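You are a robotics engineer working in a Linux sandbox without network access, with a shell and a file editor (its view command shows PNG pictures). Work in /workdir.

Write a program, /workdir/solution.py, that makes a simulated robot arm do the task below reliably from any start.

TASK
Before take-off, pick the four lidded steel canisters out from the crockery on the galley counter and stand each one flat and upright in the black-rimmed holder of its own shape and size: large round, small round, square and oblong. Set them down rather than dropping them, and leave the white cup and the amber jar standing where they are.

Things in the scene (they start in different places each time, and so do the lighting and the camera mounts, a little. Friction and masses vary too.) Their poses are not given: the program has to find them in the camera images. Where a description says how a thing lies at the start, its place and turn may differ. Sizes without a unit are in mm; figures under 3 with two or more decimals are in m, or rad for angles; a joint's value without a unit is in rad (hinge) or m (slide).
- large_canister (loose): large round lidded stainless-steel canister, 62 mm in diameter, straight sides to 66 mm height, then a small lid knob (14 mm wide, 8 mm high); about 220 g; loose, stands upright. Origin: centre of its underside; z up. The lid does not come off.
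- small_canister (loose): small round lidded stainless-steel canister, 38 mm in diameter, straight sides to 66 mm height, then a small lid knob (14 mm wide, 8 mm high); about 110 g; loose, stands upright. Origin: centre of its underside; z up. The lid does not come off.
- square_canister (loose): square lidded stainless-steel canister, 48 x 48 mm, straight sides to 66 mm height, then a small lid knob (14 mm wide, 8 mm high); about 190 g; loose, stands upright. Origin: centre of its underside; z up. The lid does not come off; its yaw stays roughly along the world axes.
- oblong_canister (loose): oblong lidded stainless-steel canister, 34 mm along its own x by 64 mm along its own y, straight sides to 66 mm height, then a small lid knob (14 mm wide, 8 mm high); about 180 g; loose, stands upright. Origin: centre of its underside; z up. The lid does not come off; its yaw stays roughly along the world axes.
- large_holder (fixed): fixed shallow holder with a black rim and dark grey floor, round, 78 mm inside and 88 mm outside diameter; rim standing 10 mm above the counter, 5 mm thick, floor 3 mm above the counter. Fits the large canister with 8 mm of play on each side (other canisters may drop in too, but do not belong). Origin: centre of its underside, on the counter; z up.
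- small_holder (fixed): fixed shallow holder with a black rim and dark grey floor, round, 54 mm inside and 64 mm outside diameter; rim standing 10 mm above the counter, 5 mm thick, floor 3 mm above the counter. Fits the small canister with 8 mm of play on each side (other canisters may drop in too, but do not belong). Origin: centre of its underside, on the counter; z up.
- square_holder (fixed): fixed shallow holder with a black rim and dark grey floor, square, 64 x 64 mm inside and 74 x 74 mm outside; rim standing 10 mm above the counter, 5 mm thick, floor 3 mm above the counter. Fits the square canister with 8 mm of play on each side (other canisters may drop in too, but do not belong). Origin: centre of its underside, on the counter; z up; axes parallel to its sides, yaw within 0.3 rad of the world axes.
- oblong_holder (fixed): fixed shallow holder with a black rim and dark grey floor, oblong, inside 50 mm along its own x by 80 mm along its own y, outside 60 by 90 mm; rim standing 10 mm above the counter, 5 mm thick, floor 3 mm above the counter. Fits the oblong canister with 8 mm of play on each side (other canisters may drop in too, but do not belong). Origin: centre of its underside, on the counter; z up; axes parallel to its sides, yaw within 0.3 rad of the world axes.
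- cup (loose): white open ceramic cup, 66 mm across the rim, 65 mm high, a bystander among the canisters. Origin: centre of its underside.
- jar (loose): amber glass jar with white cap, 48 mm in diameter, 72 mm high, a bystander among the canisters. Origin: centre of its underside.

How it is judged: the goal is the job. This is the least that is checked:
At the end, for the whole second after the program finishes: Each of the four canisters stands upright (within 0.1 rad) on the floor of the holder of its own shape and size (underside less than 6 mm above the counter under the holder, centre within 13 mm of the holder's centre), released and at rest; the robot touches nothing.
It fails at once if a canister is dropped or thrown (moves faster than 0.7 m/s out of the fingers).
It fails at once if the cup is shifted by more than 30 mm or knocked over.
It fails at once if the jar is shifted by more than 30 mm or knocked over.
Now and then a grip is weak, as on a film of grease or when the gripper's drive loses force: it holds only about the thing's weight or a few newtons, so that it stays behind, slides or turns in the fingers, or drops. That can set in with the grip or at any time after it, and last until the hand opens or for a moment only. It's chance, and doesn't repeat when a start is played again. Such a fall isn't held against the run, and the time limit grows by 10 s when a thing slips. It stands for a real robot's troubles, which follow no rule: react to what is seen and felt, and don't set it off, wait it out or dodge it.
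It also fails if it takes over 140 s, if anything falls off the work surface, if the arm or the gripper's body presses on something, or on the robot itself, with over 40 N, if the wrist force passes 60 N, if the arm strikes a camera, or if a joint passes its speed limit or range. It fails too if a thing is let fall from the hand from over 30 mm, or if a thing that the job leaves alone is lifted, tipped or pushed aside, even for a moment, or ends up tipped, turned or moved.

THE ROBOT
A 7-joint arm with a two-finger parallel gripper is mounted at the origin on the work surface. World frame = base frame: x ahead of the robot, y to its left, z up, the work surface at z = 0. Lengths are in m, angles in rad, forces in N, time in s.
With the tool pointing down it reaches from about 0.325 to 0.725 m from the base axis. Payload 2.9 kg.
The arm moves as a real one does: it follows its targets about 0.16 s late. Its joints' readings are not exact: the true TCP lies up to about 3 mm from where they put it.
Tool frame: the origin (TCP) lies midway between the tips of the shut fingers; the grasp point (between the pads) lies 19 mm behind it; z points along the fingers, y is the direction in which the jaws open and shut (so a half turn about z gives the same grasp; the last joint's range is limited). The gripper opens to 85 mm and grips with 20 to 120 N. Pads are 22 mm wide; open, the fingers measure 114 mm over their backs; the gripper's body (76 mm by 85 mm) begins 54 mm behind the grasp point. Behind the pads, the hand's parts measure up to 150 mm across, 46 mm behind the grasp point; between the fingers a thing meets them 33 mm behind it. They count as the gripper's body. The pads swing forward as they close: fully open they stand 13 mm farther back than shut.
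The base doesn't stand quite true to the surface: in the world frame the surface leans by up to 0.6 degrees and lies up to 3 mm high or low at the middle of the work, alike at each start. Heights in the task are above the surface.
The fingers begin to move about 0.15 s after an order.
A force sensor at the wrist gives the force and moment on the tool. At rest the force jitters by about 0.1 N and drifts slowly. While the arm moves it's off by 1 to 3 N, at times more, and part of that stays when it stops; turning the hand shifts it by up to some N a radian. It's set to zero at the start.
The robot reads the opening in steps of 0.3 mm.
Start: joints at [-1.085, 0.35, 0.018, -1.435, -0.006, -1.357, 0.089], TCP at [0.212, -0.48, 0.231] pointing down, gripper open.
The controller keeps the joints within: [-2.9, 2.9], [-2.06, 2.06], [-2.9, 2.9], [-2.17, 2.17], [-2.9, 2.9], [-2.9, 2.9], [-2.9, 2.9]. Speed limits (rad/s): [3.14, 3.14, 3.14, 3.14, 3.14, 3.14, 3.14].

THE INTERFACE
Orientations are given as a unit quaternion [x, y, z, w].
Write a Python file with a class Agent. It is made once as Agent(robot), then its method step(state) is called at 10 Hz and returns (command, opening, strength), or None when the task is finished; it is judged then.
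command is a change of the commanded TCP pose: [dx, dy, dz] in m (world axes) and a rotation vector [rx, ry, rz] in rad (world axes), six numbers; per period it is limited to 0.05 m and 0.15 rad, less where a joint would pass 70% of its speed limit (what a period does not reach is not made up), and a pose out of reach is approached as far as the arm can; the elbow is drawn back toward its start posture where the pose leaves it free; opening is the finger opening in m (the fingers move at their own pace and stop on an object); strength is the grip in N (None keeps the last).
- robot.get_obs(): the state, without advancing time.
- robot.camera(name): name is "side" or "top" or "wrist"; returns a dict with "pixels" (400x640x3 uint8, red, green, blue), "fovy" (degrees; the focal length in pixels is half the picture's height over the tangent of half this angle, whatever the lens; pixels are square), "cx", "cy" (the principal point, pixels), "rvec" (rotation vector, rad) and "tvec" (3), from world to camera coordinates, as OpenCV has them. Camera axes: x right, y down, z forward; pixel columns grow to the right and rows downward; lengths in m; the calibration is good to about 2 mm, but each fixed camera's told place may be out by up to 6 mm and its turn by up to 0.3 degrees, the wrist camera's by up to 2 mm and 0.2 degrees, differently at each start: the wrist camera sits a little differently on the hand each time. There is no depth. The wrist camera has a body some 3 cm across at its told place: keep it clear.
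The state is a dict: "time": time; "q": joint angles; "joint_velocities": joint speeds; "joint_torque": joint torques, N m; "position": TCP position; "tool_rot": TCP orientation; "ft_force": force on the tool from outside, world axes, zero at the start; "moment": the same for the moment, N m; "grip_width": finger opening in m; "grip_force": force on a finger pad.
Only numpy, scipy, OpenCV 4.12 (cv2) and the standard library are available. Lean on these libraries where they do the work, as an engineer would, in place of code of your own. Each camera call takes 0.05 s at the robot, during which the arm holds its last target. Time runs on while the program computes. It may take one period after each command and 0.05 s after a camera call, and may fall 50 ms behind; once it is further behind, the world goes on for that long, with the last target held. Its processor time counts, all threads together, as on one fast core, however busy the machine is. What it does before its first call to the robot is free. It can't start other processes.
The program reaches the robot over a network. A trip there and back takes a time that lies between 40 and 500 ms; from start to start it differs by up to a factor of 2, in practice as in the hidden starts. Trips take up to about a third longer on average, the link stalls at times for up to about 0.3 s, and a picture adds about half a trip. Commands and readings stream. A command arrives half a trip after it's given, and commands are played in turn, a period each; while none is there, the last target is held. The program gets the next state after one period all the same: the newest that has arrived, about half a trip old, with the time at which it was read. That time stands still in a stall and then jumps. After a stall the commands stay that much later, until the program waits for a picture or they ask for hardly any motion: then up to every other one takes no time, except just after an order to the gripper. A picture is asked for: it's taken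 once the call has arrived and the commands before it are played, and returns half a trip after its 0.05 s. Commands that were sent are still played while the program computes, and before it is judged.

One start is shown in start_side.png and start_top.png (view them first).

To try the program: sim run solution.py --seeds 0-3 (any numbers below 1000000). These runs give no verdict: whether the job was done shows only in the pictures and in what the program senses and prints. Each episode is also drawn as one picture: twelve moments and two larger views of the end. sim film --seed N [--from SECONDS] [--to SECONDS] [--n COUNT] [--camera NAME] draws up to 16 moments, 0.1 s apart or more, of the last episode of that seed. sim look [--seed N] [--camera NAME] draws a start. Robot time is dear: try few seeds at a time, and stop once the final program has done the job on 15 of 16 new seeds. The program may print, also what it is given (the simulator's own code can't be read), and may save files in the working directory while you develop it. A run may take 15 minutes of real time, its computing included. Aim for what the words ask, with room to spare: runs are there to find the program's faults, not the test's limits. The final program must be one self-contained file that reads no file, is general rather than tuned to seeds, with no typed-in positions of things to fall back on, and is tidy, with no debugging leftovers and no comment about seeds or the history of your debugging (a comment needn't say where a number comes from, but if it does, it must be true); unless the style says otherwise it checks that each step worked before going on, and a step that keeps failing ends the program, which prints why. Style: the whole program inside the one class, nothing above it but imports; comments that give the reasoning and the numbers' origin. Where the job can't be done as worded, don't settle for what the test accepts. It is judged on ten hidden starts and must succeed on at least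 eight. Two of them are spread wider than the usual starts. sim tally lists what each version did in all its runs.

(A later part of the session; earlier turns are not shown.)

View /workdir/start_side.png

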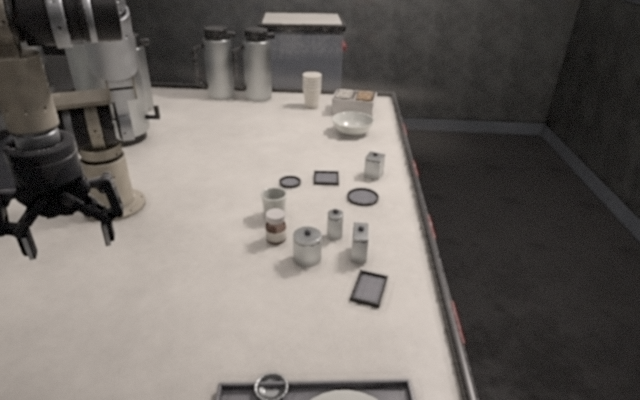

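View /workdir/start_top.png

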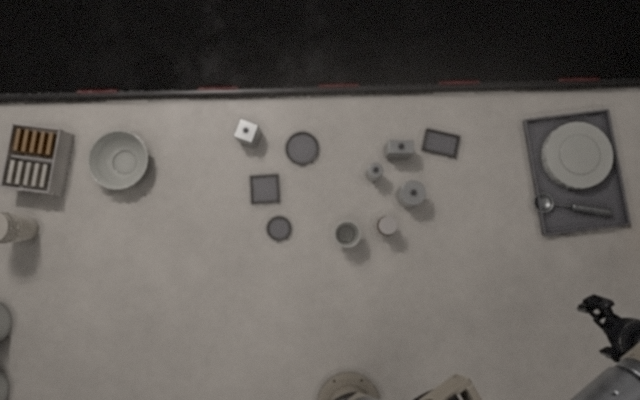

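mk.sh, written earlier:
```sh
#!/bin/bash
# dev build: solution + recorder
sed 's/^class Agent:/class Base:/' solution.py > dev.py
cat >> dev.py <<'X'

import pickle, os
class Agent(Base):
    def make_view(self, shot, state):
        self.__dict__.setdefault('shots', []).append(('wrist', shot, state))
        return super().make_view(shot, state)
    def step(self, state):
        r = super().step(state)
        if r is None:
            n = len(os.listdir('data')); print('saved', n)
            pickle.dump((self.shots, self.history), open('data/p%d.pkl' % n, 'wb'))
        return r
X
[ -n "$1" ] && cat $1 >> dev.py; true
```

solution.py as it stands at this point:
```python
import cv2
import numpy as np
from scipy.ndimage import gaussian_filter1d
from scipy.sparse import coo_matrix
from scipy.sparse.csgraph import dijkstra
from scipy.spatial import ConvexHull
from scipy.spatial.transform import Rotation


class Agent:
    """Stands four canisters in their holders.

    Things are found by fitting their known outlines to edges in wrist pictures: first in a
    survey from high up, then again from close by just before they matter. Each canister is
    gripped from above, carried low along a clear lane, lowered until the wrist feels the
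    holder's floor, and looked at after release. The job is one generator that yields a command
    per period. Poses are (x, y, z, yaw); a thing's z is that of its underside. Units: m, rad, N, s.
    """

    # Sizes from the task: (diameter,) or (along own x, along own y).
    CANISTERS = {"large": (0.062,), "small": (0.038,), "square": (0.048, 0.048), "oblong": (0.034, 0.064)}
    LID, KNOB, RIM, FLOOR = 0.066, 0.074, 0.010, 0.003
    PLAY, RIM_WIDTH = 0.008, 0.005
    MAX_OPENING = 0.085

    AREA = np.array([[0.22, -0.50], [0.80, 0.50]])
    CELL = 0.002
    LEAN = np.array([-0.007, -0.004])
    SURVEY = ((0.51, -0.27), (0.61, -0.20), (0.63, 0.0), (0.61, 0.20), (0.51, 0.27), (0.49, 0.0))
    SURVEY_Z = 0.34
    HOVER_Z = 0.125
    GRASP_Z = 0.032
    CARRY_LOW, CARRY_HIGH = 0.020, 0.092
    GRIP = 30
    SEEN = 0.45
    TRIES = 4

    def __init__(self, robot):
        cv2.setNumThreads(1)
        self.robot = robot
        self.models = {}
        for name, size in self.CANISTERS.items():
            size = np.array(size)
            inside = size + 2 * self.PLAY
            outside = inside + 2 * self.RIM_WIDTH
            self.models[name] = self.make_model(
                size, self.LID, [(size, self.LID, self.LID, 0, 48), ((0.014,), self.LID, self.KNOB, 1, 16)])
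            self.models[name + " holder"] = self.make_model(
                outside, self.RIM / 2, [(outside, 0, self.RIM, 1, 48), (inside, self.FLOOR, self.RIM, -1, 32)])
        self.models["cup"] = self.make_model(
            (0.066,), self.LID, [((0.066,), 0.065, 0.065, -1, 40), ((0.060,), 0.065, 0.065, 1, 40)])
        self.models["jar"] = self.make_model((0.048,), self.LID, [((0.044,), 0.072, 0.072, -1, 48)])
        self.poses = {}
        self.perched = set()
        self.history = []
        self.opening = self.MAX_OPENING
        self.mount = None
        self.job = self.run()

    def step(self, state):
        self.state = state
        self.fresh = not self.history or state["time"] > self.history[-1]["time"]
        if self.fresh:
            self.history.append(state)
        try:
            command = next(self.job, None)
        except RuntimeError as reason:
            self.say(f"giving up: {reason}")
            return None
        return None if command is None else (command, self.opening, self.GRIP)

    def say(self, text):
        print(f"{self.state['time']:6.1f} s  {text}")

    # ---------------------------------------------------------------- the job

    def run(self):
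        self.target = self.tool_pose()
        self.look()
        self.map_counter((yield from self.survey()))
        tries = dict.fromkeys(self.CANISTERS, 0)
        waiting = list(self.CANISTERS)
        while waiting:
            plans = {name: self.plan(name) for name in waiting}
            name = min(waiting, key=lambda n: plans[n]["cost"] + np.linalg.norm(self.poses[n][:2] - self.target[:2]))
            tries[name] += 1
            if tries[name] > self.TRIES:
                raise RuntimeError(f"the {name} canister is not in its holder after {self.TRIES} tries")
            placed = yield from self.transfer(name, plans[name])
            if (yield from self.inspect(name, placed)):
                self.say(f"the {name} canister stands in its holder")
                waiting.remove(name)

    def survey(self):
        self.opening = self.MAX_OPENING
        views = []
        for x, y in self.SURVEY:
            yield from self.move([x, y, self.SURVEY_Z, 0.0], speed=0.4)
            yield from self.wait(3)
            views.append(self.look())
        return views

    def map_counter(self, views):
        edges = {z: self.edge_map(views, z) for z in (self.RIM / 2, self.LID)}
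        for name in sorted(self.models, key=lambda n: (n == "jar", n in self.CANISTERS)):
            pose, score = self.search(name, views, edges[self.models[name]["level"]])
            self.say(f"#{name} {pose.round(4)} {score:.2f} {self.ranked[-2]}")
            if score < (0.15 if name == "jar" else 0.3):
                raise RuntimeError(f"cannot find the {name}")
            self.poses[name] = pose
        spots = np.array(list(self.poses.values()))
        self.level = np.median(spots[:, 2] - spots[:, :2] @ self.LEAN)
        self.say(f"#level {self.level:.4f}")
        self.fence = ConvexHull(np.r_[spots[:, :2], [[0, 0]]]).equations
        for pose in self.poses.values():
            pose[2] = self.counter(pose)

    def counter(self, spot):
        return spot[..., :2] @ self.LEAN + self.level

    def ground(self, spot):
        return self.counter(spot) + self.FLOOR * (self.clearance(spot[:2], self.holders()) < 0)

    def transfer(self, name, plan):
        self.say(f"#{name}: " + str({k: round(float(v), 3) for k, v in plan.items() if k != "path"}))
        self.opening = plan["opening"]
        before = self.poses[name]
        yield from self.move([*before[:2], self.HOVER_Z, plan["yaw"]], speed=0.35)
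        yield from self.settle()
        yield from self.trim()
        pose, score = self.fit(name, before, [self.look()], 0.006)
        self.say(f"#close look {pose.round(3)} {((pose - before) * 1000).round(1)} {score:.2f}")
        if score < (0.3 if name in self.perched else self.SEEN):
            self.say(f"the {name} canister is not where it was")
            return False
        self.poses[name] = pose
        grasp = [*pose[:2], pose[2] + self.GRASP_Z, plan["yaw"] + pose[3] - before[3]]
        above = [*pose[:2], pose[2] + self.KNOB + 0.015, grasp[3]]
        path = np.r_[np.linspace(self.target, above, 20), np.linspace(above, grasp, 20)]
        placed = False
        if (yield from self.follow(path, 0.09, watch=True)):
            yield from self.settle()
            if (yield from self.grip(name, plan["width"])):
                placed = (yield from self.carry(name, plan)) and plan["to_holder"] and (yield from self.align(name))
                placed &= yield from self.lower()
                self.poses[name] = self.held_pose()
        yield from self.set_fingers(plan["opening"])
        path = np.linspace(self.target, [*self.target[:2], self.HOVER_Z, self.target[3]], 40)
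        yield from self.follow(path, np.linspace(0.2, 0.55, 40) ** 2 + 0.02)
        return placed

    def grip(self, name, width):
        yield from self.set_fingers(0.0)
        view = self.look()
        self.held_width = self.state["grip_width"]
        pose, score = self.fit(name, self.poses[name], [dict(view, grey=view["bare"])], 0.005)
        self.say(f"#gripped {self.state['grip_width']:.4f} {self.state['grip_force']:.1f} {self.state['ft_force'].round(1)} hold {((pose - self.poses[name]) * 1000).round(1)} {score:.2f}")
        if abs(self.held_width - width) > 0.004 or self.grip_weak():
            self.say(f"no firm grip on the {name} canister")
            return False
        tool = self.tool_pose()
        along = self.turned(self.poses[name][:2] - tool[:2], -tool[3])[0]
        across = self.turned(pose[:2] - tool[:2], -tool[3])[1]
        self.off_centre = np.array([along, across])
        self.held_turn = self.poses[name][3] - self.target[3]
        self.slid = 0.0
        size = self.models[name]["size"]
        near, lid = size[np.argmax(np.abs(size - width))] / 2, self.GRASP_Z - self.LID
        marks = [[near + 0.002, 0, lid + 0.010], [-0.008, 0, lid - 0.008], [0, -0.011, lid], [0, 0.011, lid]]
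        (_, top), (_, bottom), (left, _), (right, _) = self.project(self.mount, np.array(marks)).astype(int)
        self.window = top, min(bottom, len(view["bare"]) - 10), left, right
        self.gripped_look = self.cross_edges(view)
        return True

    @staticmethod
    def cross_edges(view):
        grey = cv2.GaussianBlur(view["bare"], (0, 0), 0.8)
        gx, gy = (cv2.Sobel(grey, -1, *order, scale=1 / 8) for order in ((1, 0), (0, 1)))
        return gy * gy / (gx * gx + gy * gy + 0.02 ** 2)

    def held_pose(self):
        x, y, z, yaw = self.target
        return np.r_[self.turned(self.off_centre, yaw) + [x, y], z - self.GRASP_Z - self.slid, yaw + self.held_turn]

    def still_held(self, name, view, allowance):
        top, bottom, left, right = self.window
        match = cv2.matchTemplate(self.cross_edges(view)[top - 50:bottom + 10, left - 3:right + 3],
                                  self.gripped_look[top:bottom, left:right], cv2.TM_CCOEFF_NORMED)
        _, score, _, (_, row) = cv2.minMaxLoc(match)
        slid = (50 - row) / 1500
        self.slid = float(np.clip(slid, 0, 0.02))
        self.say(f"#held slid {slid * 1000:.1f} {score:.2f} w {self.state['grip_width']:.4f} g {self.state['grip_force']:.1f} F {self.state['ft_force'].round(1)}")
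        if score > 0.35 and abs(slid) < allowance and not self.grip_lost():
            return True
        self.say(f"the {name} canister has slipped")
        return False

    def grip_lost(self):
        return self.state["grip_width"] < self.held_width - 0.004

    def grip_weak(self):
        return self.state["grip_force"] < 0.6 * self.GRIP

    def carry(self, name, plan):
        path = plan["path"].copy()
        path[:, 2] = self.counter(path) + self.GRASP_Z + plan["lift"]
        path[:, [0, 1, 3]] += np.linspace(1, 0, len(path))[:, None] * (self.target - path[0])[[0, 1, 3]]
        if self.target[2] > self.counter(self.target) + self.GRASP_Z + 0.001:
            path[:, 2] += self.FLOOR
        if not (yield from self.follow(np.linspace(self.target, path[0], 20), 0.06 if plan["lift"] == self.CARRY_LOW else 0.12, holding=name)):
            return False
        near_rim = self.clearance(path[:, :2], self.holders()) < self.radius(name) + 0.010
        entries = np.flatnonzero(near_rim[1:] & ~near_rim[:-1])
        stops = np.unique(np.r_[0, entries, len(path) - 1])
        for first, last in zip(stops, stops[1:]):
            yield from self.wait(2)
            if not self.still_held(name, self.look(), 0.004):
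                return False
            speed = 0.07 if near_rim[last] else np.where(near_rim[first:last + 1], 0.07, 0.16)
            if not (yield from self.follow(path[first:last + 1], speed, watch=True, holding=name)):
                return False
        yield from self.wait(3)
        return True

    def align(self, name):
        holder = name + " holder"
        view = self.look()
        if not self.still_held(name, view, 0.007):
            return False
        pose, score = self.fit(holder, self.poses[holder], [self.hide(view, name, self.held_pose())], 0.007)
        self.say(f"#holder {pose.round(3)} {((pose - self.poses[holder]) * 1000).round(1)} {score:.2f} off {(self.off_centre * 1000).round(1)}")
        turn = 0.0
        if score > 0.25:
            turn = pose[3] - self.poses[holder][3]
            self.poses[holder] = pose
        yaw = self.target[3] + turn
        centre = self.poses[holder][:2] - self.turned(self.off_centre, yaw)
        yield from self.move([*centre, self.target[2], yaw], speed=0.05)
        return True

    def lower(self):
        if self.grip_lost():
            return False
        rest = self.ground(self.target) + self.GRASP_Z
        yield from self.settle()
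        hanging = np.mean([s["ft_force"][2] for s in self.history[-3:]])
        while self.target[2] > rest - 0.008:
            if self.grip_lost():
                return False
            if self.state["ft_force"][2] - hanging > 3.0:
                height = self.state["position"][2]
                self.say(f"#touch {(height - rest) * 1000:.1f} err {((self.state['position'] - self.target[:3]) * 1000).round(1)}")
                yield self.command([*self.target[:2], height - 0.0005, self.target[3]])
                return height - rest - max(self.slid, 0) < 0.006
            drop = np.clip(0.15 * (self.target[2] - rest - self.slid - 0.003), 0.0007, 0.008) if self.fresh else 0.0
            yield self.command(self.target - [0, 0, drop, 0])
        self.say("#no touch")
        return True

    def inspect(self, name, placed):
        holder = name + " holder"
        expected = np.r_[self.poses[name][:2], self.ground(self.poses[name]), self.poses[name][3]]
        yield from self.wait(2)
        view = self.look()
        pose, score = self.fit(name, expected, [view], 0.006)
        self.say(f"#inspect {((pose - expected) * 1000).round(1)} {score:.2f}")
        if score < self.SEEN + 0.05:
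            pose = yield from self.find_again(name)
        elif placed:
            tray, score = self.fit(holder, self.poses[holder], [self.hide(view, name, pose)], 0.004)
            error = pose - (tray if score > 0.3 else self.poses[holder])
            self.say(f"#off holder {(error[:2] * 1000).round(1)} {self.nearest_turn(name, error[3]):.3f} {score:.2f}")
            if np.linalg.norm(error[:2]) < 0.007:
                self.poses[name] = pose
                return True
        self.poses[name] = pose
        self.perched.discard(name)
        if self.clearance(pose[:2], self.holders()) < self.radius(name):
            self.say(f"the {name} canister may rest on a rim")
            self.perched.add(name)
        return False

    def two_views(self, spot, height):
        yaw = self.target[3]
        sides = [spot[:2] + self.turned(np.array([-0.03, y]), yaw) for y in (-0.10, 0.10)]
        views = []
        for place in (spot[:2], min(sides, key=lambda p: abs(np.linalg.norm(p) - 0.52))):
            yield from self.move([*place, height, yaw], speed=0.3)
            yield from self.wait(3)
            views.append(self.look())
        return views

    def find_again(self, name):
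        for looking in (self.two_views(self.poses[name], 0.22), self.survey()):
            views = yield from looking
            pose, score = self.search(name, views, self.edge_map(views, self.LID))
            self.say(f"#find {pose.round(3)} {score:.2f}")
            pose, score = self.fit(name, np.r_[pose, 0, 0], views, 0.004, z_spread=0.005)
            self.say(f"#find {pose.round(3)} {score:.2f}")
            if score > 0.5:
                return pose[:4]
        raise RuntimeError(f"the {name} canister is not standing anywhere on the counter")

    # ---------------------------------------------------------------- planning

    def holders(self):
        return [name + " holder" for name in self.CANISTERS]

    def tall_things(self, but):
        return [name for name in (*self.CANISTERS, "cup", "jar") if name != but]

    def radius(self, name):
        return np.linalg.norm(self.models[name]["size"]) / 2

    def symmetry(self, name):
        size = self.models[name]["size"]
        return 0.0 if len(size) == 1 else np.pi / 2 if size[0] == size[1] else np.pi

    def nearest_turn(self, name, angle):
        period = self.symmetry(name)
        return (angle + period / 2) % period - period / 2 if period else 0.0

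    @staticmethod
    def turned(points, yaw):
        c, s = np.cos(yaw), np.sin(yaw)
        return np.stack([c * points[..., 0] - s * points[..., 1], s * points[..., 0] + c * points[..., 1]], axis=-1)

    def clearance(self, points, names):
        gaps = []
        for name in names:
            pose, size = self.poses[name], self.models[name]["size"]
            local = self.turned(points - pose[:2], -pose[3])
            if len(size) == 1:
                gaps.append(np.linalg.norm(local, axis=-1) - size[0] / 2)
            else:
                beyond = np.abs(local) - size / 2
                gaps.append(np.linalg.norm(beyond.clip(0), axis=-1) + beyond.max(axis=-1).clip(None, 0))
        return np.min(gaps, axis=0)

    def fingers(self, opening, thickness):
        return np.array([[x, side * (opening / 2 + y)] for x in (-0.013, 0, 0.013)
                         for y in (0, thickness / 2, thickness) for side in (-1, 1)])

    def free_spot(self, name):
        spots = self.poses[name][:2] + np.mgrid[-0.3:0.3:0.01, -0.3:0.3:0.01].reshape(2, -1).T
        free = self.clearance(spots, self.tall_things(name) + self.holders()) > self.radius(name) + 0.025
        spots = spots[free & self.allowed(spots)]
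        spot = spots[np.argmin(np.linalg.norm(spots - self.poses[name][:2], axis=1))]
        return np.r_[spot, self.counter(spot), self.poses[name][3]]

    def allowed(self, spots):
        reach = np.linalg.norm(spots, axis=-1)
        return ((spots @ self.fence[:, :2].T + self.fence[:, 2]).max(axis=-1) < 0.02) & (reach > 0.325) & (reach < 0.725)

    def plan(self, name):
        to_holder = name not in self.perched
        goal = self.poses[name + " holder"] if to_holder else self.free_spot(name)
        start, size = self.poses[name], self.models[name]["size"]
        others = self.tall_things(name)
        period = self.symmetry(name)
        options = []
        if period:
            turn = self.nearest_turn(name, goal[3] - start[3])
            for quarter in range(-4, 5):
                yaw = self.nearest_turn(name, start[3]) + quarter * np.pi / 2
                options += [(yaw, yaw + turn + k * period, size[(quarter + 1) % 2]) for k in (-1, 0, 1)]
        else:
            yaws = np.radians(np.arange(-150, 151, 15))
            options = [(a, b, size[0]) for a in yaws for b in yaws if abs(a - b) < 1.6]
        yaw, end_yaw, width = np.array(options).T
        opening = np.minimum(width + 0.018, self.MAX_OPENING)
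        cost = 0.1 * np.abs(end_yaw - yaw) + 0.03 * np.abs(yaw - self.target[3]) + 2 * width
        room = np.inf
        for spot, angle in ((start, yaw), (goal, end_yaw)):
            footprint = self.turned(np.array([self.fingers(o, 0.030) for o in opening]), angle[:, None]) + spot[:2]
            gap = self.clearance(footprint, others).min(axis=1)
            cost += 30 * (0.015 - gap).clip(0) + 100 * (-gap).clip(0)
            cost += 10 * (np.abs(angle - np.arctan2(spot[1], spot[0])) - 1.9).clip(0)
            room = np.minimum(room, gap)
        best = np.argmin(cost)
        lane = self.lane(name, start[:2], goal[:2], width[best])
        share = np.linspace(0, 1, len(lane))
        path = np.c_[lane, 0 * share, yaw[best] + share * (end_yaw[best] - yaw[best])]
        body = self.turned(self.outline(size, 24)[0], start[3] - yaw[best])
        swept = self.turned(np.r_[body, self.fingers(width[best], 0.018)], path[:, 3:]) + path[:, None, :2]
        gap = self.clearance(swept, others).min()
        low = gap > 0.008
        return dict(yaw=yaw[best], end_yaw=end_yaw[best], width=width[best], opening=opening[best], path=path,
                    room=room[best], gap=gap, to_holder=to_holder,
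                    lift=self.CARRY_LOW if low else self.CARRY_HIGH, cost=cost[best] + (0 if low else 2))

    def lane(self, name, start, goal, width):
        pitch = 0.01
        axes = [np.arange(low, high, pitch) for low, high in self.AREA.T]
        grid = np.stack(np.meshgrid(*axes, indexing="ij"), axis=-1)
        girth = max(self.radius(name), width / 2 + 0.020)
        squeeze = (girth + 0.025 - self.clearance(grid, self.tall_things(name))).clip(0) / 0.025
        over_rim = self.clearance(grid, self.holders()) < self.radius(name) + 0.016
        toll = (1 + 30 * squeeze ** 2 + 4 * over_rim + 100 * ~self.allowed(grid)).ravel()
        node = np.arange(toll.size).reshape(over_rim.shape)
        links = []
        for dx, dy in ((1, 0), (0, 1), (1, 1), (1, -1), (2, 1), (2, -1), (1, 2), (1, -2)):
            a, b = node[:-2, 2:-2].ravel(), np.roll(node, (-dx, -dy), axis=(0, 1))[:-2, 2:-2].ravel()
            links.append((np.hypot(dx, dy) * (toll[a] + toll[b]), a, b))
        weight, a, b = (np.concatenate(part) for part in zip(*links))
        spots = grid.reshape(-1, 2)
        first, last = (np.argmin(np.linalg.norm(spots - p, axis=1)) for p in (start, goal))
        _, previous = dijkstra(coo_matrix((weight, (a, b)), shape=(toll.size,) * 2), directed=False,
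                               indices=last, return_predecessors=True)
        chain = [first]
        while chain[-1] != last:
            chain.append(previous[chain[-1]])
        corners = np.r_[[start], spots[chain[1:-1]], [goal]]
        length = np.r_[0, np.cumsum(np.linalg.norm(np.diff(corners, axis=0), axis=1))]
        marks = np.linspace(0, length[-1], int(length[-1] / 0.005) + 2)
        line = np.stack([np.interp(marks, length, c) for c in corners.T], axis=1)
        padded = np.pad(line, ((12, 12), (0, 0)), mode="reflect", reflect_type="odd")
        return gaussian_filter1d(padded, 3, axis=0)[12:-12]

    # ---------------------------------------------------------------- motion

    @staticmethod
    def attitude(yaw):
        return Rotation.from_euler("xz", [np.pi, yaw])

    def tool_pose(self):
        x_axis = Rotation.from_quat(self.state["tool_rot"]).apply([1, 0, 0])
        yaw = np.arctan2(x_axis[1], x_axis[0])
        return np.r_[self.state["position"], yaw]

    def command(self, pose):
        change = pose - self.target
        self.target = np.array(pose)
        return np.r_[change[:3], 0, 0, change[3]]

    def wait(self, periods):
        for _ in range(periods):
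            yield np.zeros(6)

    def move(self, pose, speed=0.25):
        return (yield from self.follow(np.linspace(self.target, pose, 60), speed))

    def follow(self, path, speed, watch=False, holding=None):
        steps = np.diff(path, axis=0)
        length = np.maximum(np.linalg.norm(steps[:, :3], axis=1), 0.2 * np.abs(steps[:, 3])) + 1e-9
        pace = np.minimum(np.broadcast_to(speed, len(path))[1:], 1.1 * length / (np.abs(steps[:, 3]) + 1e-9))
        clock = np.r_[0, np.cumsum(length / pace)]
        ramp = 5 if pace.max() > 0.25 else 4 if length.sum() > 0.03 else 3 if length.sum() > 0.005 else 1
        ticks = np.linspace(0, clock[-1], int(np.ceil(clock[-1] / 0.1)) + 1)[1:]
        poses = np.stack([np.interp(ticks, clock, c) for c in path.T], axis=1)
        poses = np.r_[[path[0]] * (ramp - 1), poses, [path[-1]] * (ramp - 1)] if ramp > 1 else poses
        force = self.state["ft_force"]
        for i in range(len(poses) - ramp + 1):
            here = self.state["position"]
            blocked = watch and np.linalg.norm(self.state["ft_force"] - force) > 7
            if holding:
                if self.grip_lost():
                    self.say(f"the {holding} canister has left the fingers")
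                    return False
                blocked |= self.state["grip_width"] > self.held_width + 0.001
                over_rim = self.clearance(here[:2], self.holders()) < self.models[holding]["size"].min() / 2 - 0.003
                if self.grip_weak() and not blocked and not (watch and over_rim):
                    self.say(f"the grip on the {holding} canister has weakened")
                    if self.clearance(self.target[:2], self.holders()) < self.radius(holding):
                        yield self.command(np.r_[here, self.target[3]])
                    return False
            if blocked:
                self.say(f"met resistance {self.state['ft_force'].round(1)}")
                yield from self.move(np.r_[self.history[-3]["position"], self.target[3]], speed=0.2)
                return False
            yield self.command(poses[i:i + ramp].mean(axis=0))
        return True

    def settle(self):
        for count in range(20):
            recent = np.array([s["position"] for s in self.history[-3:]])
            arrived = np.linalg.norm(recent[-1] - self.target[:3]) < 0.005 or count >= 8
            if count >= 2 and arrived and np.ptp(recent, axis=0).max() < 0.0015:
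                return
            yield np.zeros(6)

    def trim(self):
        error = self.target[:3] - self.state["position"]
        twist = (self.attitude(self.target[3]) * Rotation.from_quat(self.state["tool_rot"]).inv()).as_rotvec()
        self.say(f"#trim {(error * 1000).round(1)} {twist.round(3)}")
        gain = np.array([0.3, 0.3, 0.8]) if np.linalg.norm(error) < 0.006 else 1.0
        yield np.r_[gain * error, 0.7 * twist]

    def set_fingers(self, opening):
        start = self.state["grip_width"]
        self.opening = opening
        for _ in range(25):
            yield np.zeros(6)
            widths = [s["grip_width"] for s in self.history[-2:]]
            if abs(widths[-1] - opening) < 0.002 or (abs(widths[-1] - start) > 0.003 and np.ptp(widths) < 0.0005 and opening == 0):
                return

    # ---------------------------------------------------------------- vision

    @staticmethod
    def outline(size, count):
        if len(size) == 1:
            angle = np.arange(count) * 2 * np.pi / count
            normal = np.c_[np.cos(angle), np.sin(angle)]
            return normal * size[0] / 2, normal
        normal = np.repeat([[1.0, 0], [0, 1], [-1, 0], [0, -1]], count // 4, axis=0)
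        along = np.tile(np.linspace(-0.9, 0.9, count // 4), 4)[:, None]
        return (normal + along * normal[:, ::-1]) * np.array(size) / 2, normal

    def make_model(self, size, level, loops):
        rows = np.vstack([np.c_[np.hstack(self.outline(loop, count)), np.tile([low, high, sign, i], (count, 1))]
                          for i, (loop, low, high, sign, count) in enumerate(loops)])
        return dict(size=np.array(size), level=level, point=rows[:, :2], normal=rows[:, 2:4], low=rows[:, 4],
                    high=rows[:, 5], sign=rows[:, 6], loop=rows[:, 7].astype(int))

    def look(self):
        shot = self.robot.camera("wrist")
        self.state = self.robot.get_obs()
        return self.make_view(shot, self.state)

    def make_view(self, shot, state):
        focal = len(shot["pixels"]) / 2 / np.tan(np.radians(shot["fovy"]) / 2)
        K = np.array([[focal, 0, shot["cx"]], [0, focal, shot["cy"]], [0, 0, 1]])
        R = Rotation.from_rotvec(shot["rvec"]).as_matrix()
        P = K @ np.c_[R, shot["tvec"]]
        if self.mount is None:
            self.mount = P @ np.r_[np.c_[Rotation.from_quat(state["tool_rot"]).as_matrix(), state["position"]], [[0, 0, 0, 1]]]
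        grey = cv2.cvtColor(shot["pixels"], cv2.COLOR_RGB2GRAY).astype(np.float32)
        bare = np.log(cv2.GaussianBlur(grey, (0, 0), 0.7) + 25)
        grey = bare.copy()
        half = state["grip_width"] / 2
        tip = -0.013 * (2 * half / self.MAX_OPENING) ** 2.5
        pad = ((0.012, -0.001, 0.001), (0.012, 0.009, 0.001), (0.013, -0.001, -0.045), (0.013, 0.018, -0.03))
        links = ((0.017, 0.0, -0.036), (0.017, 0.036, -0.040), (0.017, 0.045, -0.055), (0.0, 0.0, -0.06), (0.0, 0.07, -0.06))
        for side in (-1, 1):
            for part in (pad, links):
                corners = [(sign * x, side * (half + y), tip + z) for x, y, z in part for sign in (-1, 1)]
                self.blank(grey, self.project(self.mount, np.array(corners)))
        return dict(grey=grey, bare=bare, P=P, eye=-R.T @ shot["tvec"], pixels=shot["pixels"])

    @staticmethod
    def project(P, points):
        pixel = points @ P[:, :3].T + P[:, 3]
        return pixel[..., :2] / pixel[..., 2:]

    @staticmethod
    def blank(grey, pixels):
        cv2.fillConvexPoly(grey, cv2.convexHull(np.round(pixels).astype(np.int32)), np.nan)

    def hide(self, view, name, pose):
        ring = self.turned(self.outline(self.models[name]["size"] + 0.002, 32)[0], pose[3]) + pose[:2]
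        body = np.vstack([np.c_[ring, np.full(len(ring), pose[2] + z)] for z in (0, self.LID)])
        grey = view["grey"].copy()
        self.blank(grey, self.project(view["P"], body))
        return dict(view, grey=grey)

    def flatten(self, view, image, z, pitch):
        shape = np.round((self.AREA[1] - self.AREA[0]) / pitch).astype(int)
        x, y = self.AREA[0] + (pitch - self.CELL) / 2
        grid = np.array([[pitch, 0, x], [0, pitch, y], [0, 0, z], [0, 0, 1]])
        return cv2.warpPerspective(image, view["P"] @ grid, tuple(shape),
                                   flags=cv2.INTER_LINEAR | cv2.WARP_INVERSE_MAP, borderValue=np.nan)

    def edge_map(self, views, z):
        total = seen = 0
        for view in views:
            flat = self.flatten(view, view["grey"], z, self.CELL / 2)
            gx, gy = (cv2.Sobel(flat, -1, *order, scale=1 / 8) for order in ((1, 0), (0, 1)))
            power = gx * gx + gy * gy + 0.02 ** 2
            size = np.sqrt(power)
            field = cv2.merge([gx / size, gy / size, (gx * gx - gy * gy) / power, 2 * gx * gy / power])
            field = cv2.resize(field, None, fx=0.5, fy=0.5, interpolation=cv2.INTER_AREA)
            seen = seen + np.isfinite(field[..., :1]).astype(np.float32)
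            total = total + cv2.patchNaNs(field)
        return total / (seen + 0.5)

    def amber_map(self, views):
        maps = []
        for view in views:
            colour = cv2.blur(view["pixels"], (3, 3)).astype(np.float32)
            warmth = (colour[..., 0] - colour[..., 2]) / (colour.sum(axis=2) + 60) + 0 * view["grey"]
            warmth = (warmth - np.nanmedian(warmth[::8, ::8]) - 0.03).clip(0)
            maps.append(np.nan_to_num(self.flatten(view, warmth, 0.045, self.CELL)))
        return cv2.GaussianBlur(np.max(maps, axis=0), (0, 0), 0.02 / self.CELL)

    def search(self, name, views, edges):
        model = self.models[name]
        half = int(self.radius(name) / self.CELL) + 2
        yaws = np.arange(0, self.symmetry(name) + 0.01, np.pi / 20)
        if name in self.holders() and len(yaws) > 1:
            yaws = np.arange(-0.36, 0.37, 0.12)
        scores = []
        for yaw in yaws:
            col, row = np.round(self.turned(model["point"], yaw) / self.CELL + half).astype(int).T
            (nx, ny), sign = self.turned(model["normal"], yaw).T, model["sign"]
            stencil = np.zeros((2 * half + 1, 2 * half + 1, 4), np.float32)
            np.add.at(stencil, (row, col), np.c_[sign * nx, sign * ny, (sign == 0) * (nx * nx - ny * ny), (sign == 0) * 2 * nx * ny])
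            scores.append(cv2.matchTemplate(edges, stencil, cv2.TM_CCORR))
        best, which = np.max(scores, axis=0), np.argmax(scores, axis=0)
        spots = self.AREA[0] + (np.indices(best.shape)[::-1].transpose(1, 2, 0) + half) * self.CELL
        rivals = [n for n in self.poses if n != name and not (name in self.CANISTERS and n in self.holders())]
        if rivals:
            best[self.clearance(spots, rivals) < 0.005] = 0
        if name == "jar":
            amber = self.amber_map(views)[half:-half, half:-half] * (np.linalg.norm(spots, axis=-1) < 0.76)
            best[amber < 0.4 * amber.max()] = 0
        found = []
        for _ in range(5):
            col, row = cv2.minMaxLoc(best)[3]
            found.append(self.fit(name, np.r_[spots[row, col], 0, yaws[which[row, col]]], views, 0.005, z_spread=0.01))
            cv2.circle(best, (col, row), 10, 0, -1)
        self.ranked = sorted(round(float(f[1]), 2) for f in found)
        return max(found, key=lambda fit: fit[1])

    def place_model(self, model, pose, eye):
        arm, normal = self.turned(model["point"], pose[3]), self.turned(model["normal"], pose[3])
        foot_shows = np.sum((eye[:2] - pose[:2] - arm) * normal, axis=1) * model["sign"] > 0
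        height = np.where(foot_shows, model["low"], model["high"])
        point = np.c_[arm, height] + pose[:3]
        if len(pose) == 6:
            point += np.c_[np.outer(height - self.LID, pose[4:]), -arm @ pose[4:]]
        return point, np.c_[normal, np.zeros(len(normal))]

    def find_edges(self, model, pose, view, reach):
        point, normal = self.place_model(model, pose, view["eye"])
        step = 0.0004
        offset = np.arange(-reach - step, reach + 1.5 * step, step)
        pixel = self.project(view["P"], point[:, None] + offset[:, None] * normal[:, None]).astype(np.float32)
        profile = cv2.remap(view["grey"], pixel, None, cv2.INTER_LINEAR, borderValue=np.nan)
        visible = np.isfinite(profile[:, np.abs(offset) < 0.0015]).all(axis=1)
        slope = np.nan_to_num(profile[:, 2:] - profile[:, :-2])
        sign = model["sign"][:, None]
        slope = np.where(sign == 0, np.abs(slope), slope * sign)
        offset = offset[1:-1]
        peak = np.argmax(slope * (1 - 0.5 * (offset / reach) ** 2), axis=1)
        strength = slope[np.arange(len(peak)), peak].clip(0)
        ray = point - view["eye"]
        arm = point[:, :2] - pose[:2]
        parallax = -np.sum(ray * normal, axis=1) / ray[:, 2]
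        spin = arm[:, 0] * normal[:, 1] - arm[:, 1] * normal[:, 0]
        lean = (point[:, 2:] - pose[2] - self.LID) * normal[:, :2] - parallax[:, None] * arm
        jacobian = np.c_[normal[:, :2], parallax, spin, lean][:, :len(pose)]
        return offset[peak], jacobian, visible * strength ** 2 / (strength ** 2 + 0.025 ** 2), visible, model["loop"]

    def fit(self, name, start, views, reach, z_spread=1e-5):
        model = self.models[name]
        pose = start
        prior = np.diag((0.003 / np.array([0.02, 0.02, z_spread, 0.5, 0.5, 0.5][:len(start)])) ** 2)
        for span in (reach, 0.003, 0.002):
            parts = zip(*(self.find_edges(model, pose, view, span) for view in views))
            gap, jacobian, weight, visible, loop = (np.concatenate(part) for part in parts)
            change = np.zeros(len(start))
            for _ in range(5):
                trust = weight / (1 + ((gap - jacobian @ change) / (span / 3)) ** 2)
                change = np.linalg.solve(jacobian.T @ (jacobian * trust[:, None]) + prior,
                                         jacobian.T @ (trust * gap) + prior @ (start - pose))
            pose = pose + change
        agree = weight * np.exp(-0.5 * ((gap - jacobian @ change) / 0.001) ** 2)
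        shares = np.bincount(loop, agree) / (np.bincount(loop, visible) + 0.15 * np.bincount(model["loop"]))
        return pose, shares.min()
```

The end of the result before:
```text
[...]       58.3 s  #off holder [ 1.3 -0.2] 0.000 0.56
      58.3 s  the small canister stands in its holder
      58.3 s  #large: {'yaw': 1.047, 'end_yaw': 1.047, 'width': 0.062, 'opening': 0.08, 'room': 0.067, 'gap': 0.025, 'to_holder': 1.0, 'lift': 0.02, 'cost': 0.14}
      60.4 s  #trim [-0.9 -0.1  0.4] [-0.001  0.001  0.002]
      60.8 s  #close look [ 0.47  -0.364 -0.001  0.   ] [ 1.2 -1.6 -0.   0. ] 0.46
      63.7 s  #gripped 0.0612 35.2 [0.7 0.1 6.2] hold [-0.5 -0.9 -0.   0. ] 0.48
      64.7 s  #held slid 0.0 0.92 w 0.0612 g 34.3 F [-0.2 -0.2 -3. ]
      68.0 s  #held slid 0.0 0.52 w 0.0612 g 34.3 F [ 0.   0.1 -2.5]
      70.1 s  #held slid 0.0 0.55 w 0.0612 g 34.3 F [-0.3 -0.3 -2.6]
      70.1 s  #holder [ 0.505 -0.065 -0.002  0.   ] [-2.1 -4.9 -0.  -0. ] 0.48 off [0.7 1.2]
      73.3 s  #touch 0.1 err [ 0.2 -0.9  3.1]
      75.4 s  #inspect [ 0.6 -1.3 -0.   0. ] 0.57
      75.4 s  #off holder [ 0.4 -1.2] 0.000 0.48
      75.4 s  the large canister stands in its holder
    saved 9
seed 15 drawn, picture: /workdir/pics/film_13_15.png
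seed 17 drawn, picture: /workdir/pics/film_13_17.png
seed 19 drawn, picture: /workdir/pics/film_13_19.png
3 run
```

```bash
cd /workdir; python3 - <<'E'
s=open('solution.py').read()
def cut(a,b,new):
    global s
    i=s.index(a); j=s.index(b,i) if b else len(s); s=s[:i]+new+s[j:]
def rep(a,b):
    global s
    assert a in s,a; s=s.replace(a,b)
rep("0.020, 0.092","0.046, 0.092");rep("GRIP = 30","GRIP = 24");rep("TRIES = 4","TRIES = 5")
rep("self.fit(name, before, [self.look()], 0.006)","self.locate(name, before, self.look())")
rep("self.fit(holder, self.poses[holder], [self.hide(view, name, self.held_pose())], 0.007)","self.locate(holder, self.poses[holder], self.hide(view, name, self.held_pose()))")
rep("self.fit(name, expected, [view], 0.006)","self.locate(name, expected, view)")
rep("(0.3 if name in self.perched else self.SEEN)","(0.3 if name in self.perched else self.SEEN)")
rep("SEEN = 0.45","SEEN = 0.42")
cut("    def carry(","    def align(",'''    def carry(self, name, plan):
        path = plan["path"].copy()
        path[:, 2] = self.counter(path) + self.GRASP_Z + plan["lift"]
        path[:, [0, 1, 3]] += np.linspace(1, 0, len(path))[:, None] * (self.target - path[0])[[0, 1, 3]]
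        if not (yield from self.follow(np.linspace(self.target, path[0], 20), 0.10, holding=name)):
            return False
        clear = np.flatnonzero(~self.near_rim(name, path))
        halt = clear[-1] if len(clear) and clear[-1] > 6 else 0
        for leg in (path[:halt + 1], path[halt:]):
            if len(leg) > 1:
                yield from self.wait(2)
                if not self.still_held(name, self.look(), 0.004):
                    return False
                if not (yield from self.follow(leg, 0.17, watch=True, holding=name)):
                    return False
        yield from self.wait(3)
        return True

    def near_rim(self, name, spots):
        return self.clearance(spots[..., :2], self.holders()) < self.radius(name) + 0.008

''')
cut('            here = self.state["position"]\n            blocked','            yield self.command(poses[i','''            if holding and self.grip_lost():
                self.say(f"the {holding} canister has left the fingers")
                return False
            if holding and self.grip_weak() and not (watch and self.near_rim(holding, self.target)):
                self.say(f"the grip on the {holding} canister has weakened")
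                return False
            if watch and np.linalg.norm(self.state["ft_force"] - force) > 8:
                self.say(f"met resistance {self.state['ft_force'].round(1)}")
                yield from self.move(np.r_[self.history[-3]["position"], self.target[3]])
                return False
''')
cut("    def lower(","    def inspect(",'''    def lower(self):
        if self.grip_lost():
            return False
        rest = self.ground(self.target) + self.GRASP_Z
        yield from self.settle()
        hanging = np.mean([s["ft_force"][2] for s in self.history[-3:]])
        while self.target[2] > rest - 0.008:
            height = self.state["position"][2]
            if self.grip_lost() or self.state["ft_force"][2] - hanging > 3.5:
                self.say(f"#touch {(height - rest) * 1000:.1f} err {((self.state['position'] - self.target[:3]) * 1000).round(1)}")
                yield self.command([*self.target[:2], height - 0.0005, self.target[3]])
                return height - rest - self.slid < 0.006
            drop = np.clip(0.25 * (self.target[2] - rest - self.slid - 0.003), 0.0007, 0.004) if self.fresh else 0.0
            yield self.command(self.target - [0, 0, drop, 0])
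        self.say("#no touch")
        return True

''')
rep("    def fit(self",'''    def locate(self, name, guess, view):
        starts = [guess + [dx, dy, 0, 0] for dx in (0, -0.005, 0.005) for dy in (0, -0.005, 0.005)]
        return max((self.fit(name, start, [view], 0.005) for start in starts), key=lambda fit: fit[1])

    def fit(self''')
open('solution.py','w').write(s)
E
cat > hack1.py <<'E'

class Agent(Agent):
    """Dev only: lets go mid-lane (from under 30 mm) once, and misses the holder by 12 mm once."""
    n = 0
    def carry(self, name, plan):
        self.n += 1
        if self.n == 1: plan['lift'] = 0.016; self.t0 = self.state['time']
        return (yield from super().carry(name, plan))
    def step(self, state):
        r = super().step(state)
        if r and self.n == 1 and self.opening == 0 and 1.9 < state['time'] - self.t0 < 2.7:
            if state['time'] - self.t0 > 2.3: self.held_width = 1
            return r[0], 0.085, r[2]
        return r
    def grip_weak(self):
        return self.n != 1 and super().grip_weak()
    def set_fingers(self, o):
        if o == 0 and self.n == 1: self.n = 2
        yield from super().set_fingers(o)
    def align(self, name):
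        if self.n in (3, 4) and not hasattr(self, 'missed'):
            self.missed = 1; self.off_centre = self.off_centre + [0.008, 0.008]
        return (yield from super().align(name))
E
./mk.sh hack1.py; sim run dev.py --seeds 17 > log2.txt 2>&1; grep -v '0\.[0-9][0-9] 0\.[0-9]*$' log2.txt | grep -v '#trim'
```

```text
seed 17: ran (107.48 s, 2.18 s of it while the program computed)
  peaks (forces smoothed over 0.04 s; joint_speed as a share of its limit): {'wrist_N': 29.12, 'joint_speed': 0.24}
  printed:
       9.9 s  #level 0.0015
       9.9 s  #small: {'yaw': 0.0, 'end_yaw': 0.0, 'width': 0.038, 'opening': 0.056, 'room': 0.045, 'gap': 0.066, 'to_holder': 1.0, 'lift': 0.046, 'cost': 0.076}
      14.2 s  #close look [ 0.633  0.022 -0.003  0.   ] [ 0.4 -1.2 -0.  -0. ] 0.67
      17.0 s  #gripped 0.0374 25.7 [-0.1 -0.2  3.4] hold [-0.7 -1.4 -0.  -0. ] 0.62
      17.9 s  #held slid 0.0 0.90 w 0.0374 g 25.4 F [-0.3  0.1 -0.9]
      19.5 s  #held slid 13.3 0.19 w 0.0662 g 0.0 F [-0.2  0.   0. ]
      19.5 s  the small canister has slipped
      19.8 s  #touch 16.4 err [0.7 0.7 0.4]
      21.9 s  #inspect [ 1.3  6.4 -0.  -0. ] 0.61
      21.9 s  #small: {'yaw': 0.0, 'end_yaw': 0.0, 'width': 0.038, 'opening': 0.056, 'room': 0.101, 'gap': 0.114, 'to_holder': 1.0, 'lift': 0.046, 'cost': 0.076}
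      23.3 s  #close look [ 0.516  0.02  -0.002  0.   ] [-0.2  0.1 -0.   0. ] 0.60
      26.1 s  #gripped 0.0374 25.3 [ 0.2 -0.1  2.2] hold [-1.8 -0.4 -0.  -0. ] 0.49
      27.4 s  #held slid 0.0 0.85 w 0.0374 g 25.0 F [-0.2 -0.  -1. ]
      28.6 s  #held slid 0.0 0.84 w 0.0374 g 25.0 F [-0.1  0.2 -1.1]
      28.6 s  #holder [ 0.453  0.022 -0.002  0.   ] [-1.  -1.2 -0.  -0. ] 0.62 off [7.1 8.4]
      31.1 s  #touch 7.0 err [ 0.6 -0.9  2.6]
      33.3 s  #inspect [ 1.8  1.8 -0.  -0. ] 0.55
      33.3 s  the small canister may rest on a rim
      33.3 s  #small: {'yaw': 0.0, 'end_yaw': 0.0, 'width': 0.038, 'opening': 0.056, 'room': 0.105, 'gap': 0.108, 'to_holder': 0.0, 'lift': 0.046, 'cost': 0.076}
      34.7 s  #close look [0.455 0.023 0.001 0.   ] [-0.4 -0.2 -0.  -0. ] 0.55
      37.5 s  #gripped 0.0395 23.8 [ 0.3 -0.3  3. ] hold [-0.3  1.2  0.   0. ] 0.54
      38.7 s  #held slid 0.0 0.73 w 0.0395 g 23.5 F [-0.3  0.4 -1.1]
      42.6 s  #touch -0.3 err [ 0.2 -0.5  2.5]
      44.8 s  #inspect [-9.6 -7.3 -0.  -0. ] 0.66
      44.8 s  #small: {'yaw': 0.0, 'end_yaw': 0.0, 'width': 0.038, 'opening': 0.056, 'room': 0.116, 'gap': 0.119, 'to_holder': 1.0, 'lift': 0.046, 'cost': 0.076}
      46.2 s  #close look [ 0.475  0.088 -0.002 -0.   ] [ 0.1 -0.1 -0.  -0. ] 0.64
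      49.2 s  #gripped 0.0374 25.3 [ 0.3 -0.3  2.8] hold [-1.1 -0.5 -0.  -0. ] 0.60
      50.5 s  #held slid 0.0 0.86 w 0.0374 g 25.0 F [-0.1  0.2 -1.1]
      51.8 s  #held slid 0.0 0.85 w 0.0374 g 25.0 F [ 0.1  0.5 -0.9]
      51.8 s  #holder [ 0.453  0.021 -0.002  0.   ] [ 0.  -0.3 -0.   0. ] 0.61 off [-0.5  0.2]
      54.5 s  #touch -0.1 err [ 0.2 -0.5  2.4]
      56.9 s  #inspect [1.  0.3 0.  0. ] 0.66
      56.9 s  #off holder [ 1.2 -0.1] 0.000 0.54
      56.9 s  the small canister stands in its holder
      56.9 s  #square: {'yaw': -0.118, 'end_yaw': 0.09, 'width': 0.048, 'opening': 0.066, 'room': 0.039, 'gap': 0.024, 'to_holder': 1.0, 'lift': 0.046, 'cost': 0.12}
      59.0 s  #close look [ 0.523  0.293 -0.003  1.452] [-1.3 -2.1 -0.  -1.1] 0.67
      61.8 s  #gripped 0.0478 26.3 [-0.1  0.6  2.2] hold [  1.7  -0.4  -0.  -14.4] 0.54
      63.1 s  #held slid 0.0 0.85 w 0.0478 g 25.9 F [-0.1  0.1 -1.7]
      67.4 s  #held slid 0.0 0.73 w 0.0478 g 26.0 F [-0.2  0.1 -1.9]
      68.7 s  #held slid 0.0 0.69 w 0.0478 g 25.9 F [-0.2  0.1 -2. ]
      68.7 s  #holder [ 0.465 -0.265 -0.001  0.109] [ 1.4 -2.8 -0.  19. ] 0.58 off [-0.1  0.3]
      71.4 s  #touch -0.5 err [ 0.2 -0.5  2. ]
      73.6 s  #inspect [ 0.5  0.1  0.  -5.3] 0.68
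      73.6 s  #off holder [0.5 0.1] -0.005 0.27
      73.6 s  the square canister stands in its holder
      73.6 s  #large: {'yaw': 0.524, 'end_yaw': 0.524, 'width': 0.062, 'opening': 0.08, 'room': 0.029, 'gap': 0.031, 'to_holder': 1.0, 'lift': 0.046, 'cost': 0.136}
      75.6 s  #close look [ 0.581 -0.238 -0.002  0.   ] [ 1.4 -0.2 -0.  -0. ] 0.64
      78.4 s  #gripped 0.0612 28.3 [ 0.3 -0.7  3.9] hold [-0.8 -0.4 -0.  -0. ] 0.52
      79.7 s  #held slid 0.0 0.92 w 0.0612 g 27.7 F [ 0.   0.  -2.3]
      83.0 s  #held slid 0.0 0.76 w 0.0612 g 27.7 F [-0.1  0.1 -2.3]
      84.3 s  #held slid 0.0 0.70 w 0.0612 g 27.7 F [-0.1  0.1 -1.9]
      84.3 s  #holder [ 0.416  0.179 -0.002  0.   ] [-3.  -0.9 -0.  -0. ] 0.68 off [-0.3  0.1]
      87.2 s  #touch 1.1 err [0.5 0.3 3.6]
      89.5 s  #inspect [-1.6  0.   0.  -0. ] 0.68
      89.5 s  #off holder [-0.9  0. ] 0.000 0.54
      89.5 s  the large canister stands in its holder
      89.5 s  #oblong: {'yaw': -0.556, 'end_yaw': -0.005, 'width': 0.064, 'opening': 0.082, 'room': 0.063, 'gap': 0.038, 'to_holder': 1.0, 'lift': 0.046, 'cost': 0.215}
      92.7 s  #close look [ 5.460e-01 -3.330e-01 -1.000e-03  2.606e+00] [ 1.8 -2.4 -0.  20.2] 0.60
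      95.9 s  #gripped 0.0639 29.4 [-0.1  0.1 -1.5] hold [-0.6  0.8 -0.  36.8] 0.58
      97.1 s  #held slid 0.0 0.83 w 0.0639 g 29.4 F [ 0.   0.3 -1.9]
      98.8 s  #held slid 0.0 0.60 w 0.0639 g 29.4 F [-0.3  0.  -1.7]
     100.3 s  #held slid 0.0 0.63 w 0.0639 g 29.4 F [-0.3  0.1 -1.9]
     100.3 s  #holder [ 0.524 -0.113 -0.002 -0.029] [ -1.   -5.8  -0.  -23.6] 0.59 off [0.4 0.2]
     103.9 s  #touch -1.1 err [-0.1  0.3  3.6]
     106.1 s  #inspect [ 1.2  0.9 -0.  -2.9] 0.70
     106.1 s  #off holder [1.8 0.4] 0.012 0.56
     106.1 s  the oblong canister stands in its holder
    saved 11
seed 17 drawn, picture: /workdir/pics/film_14_17.png
1 run
```

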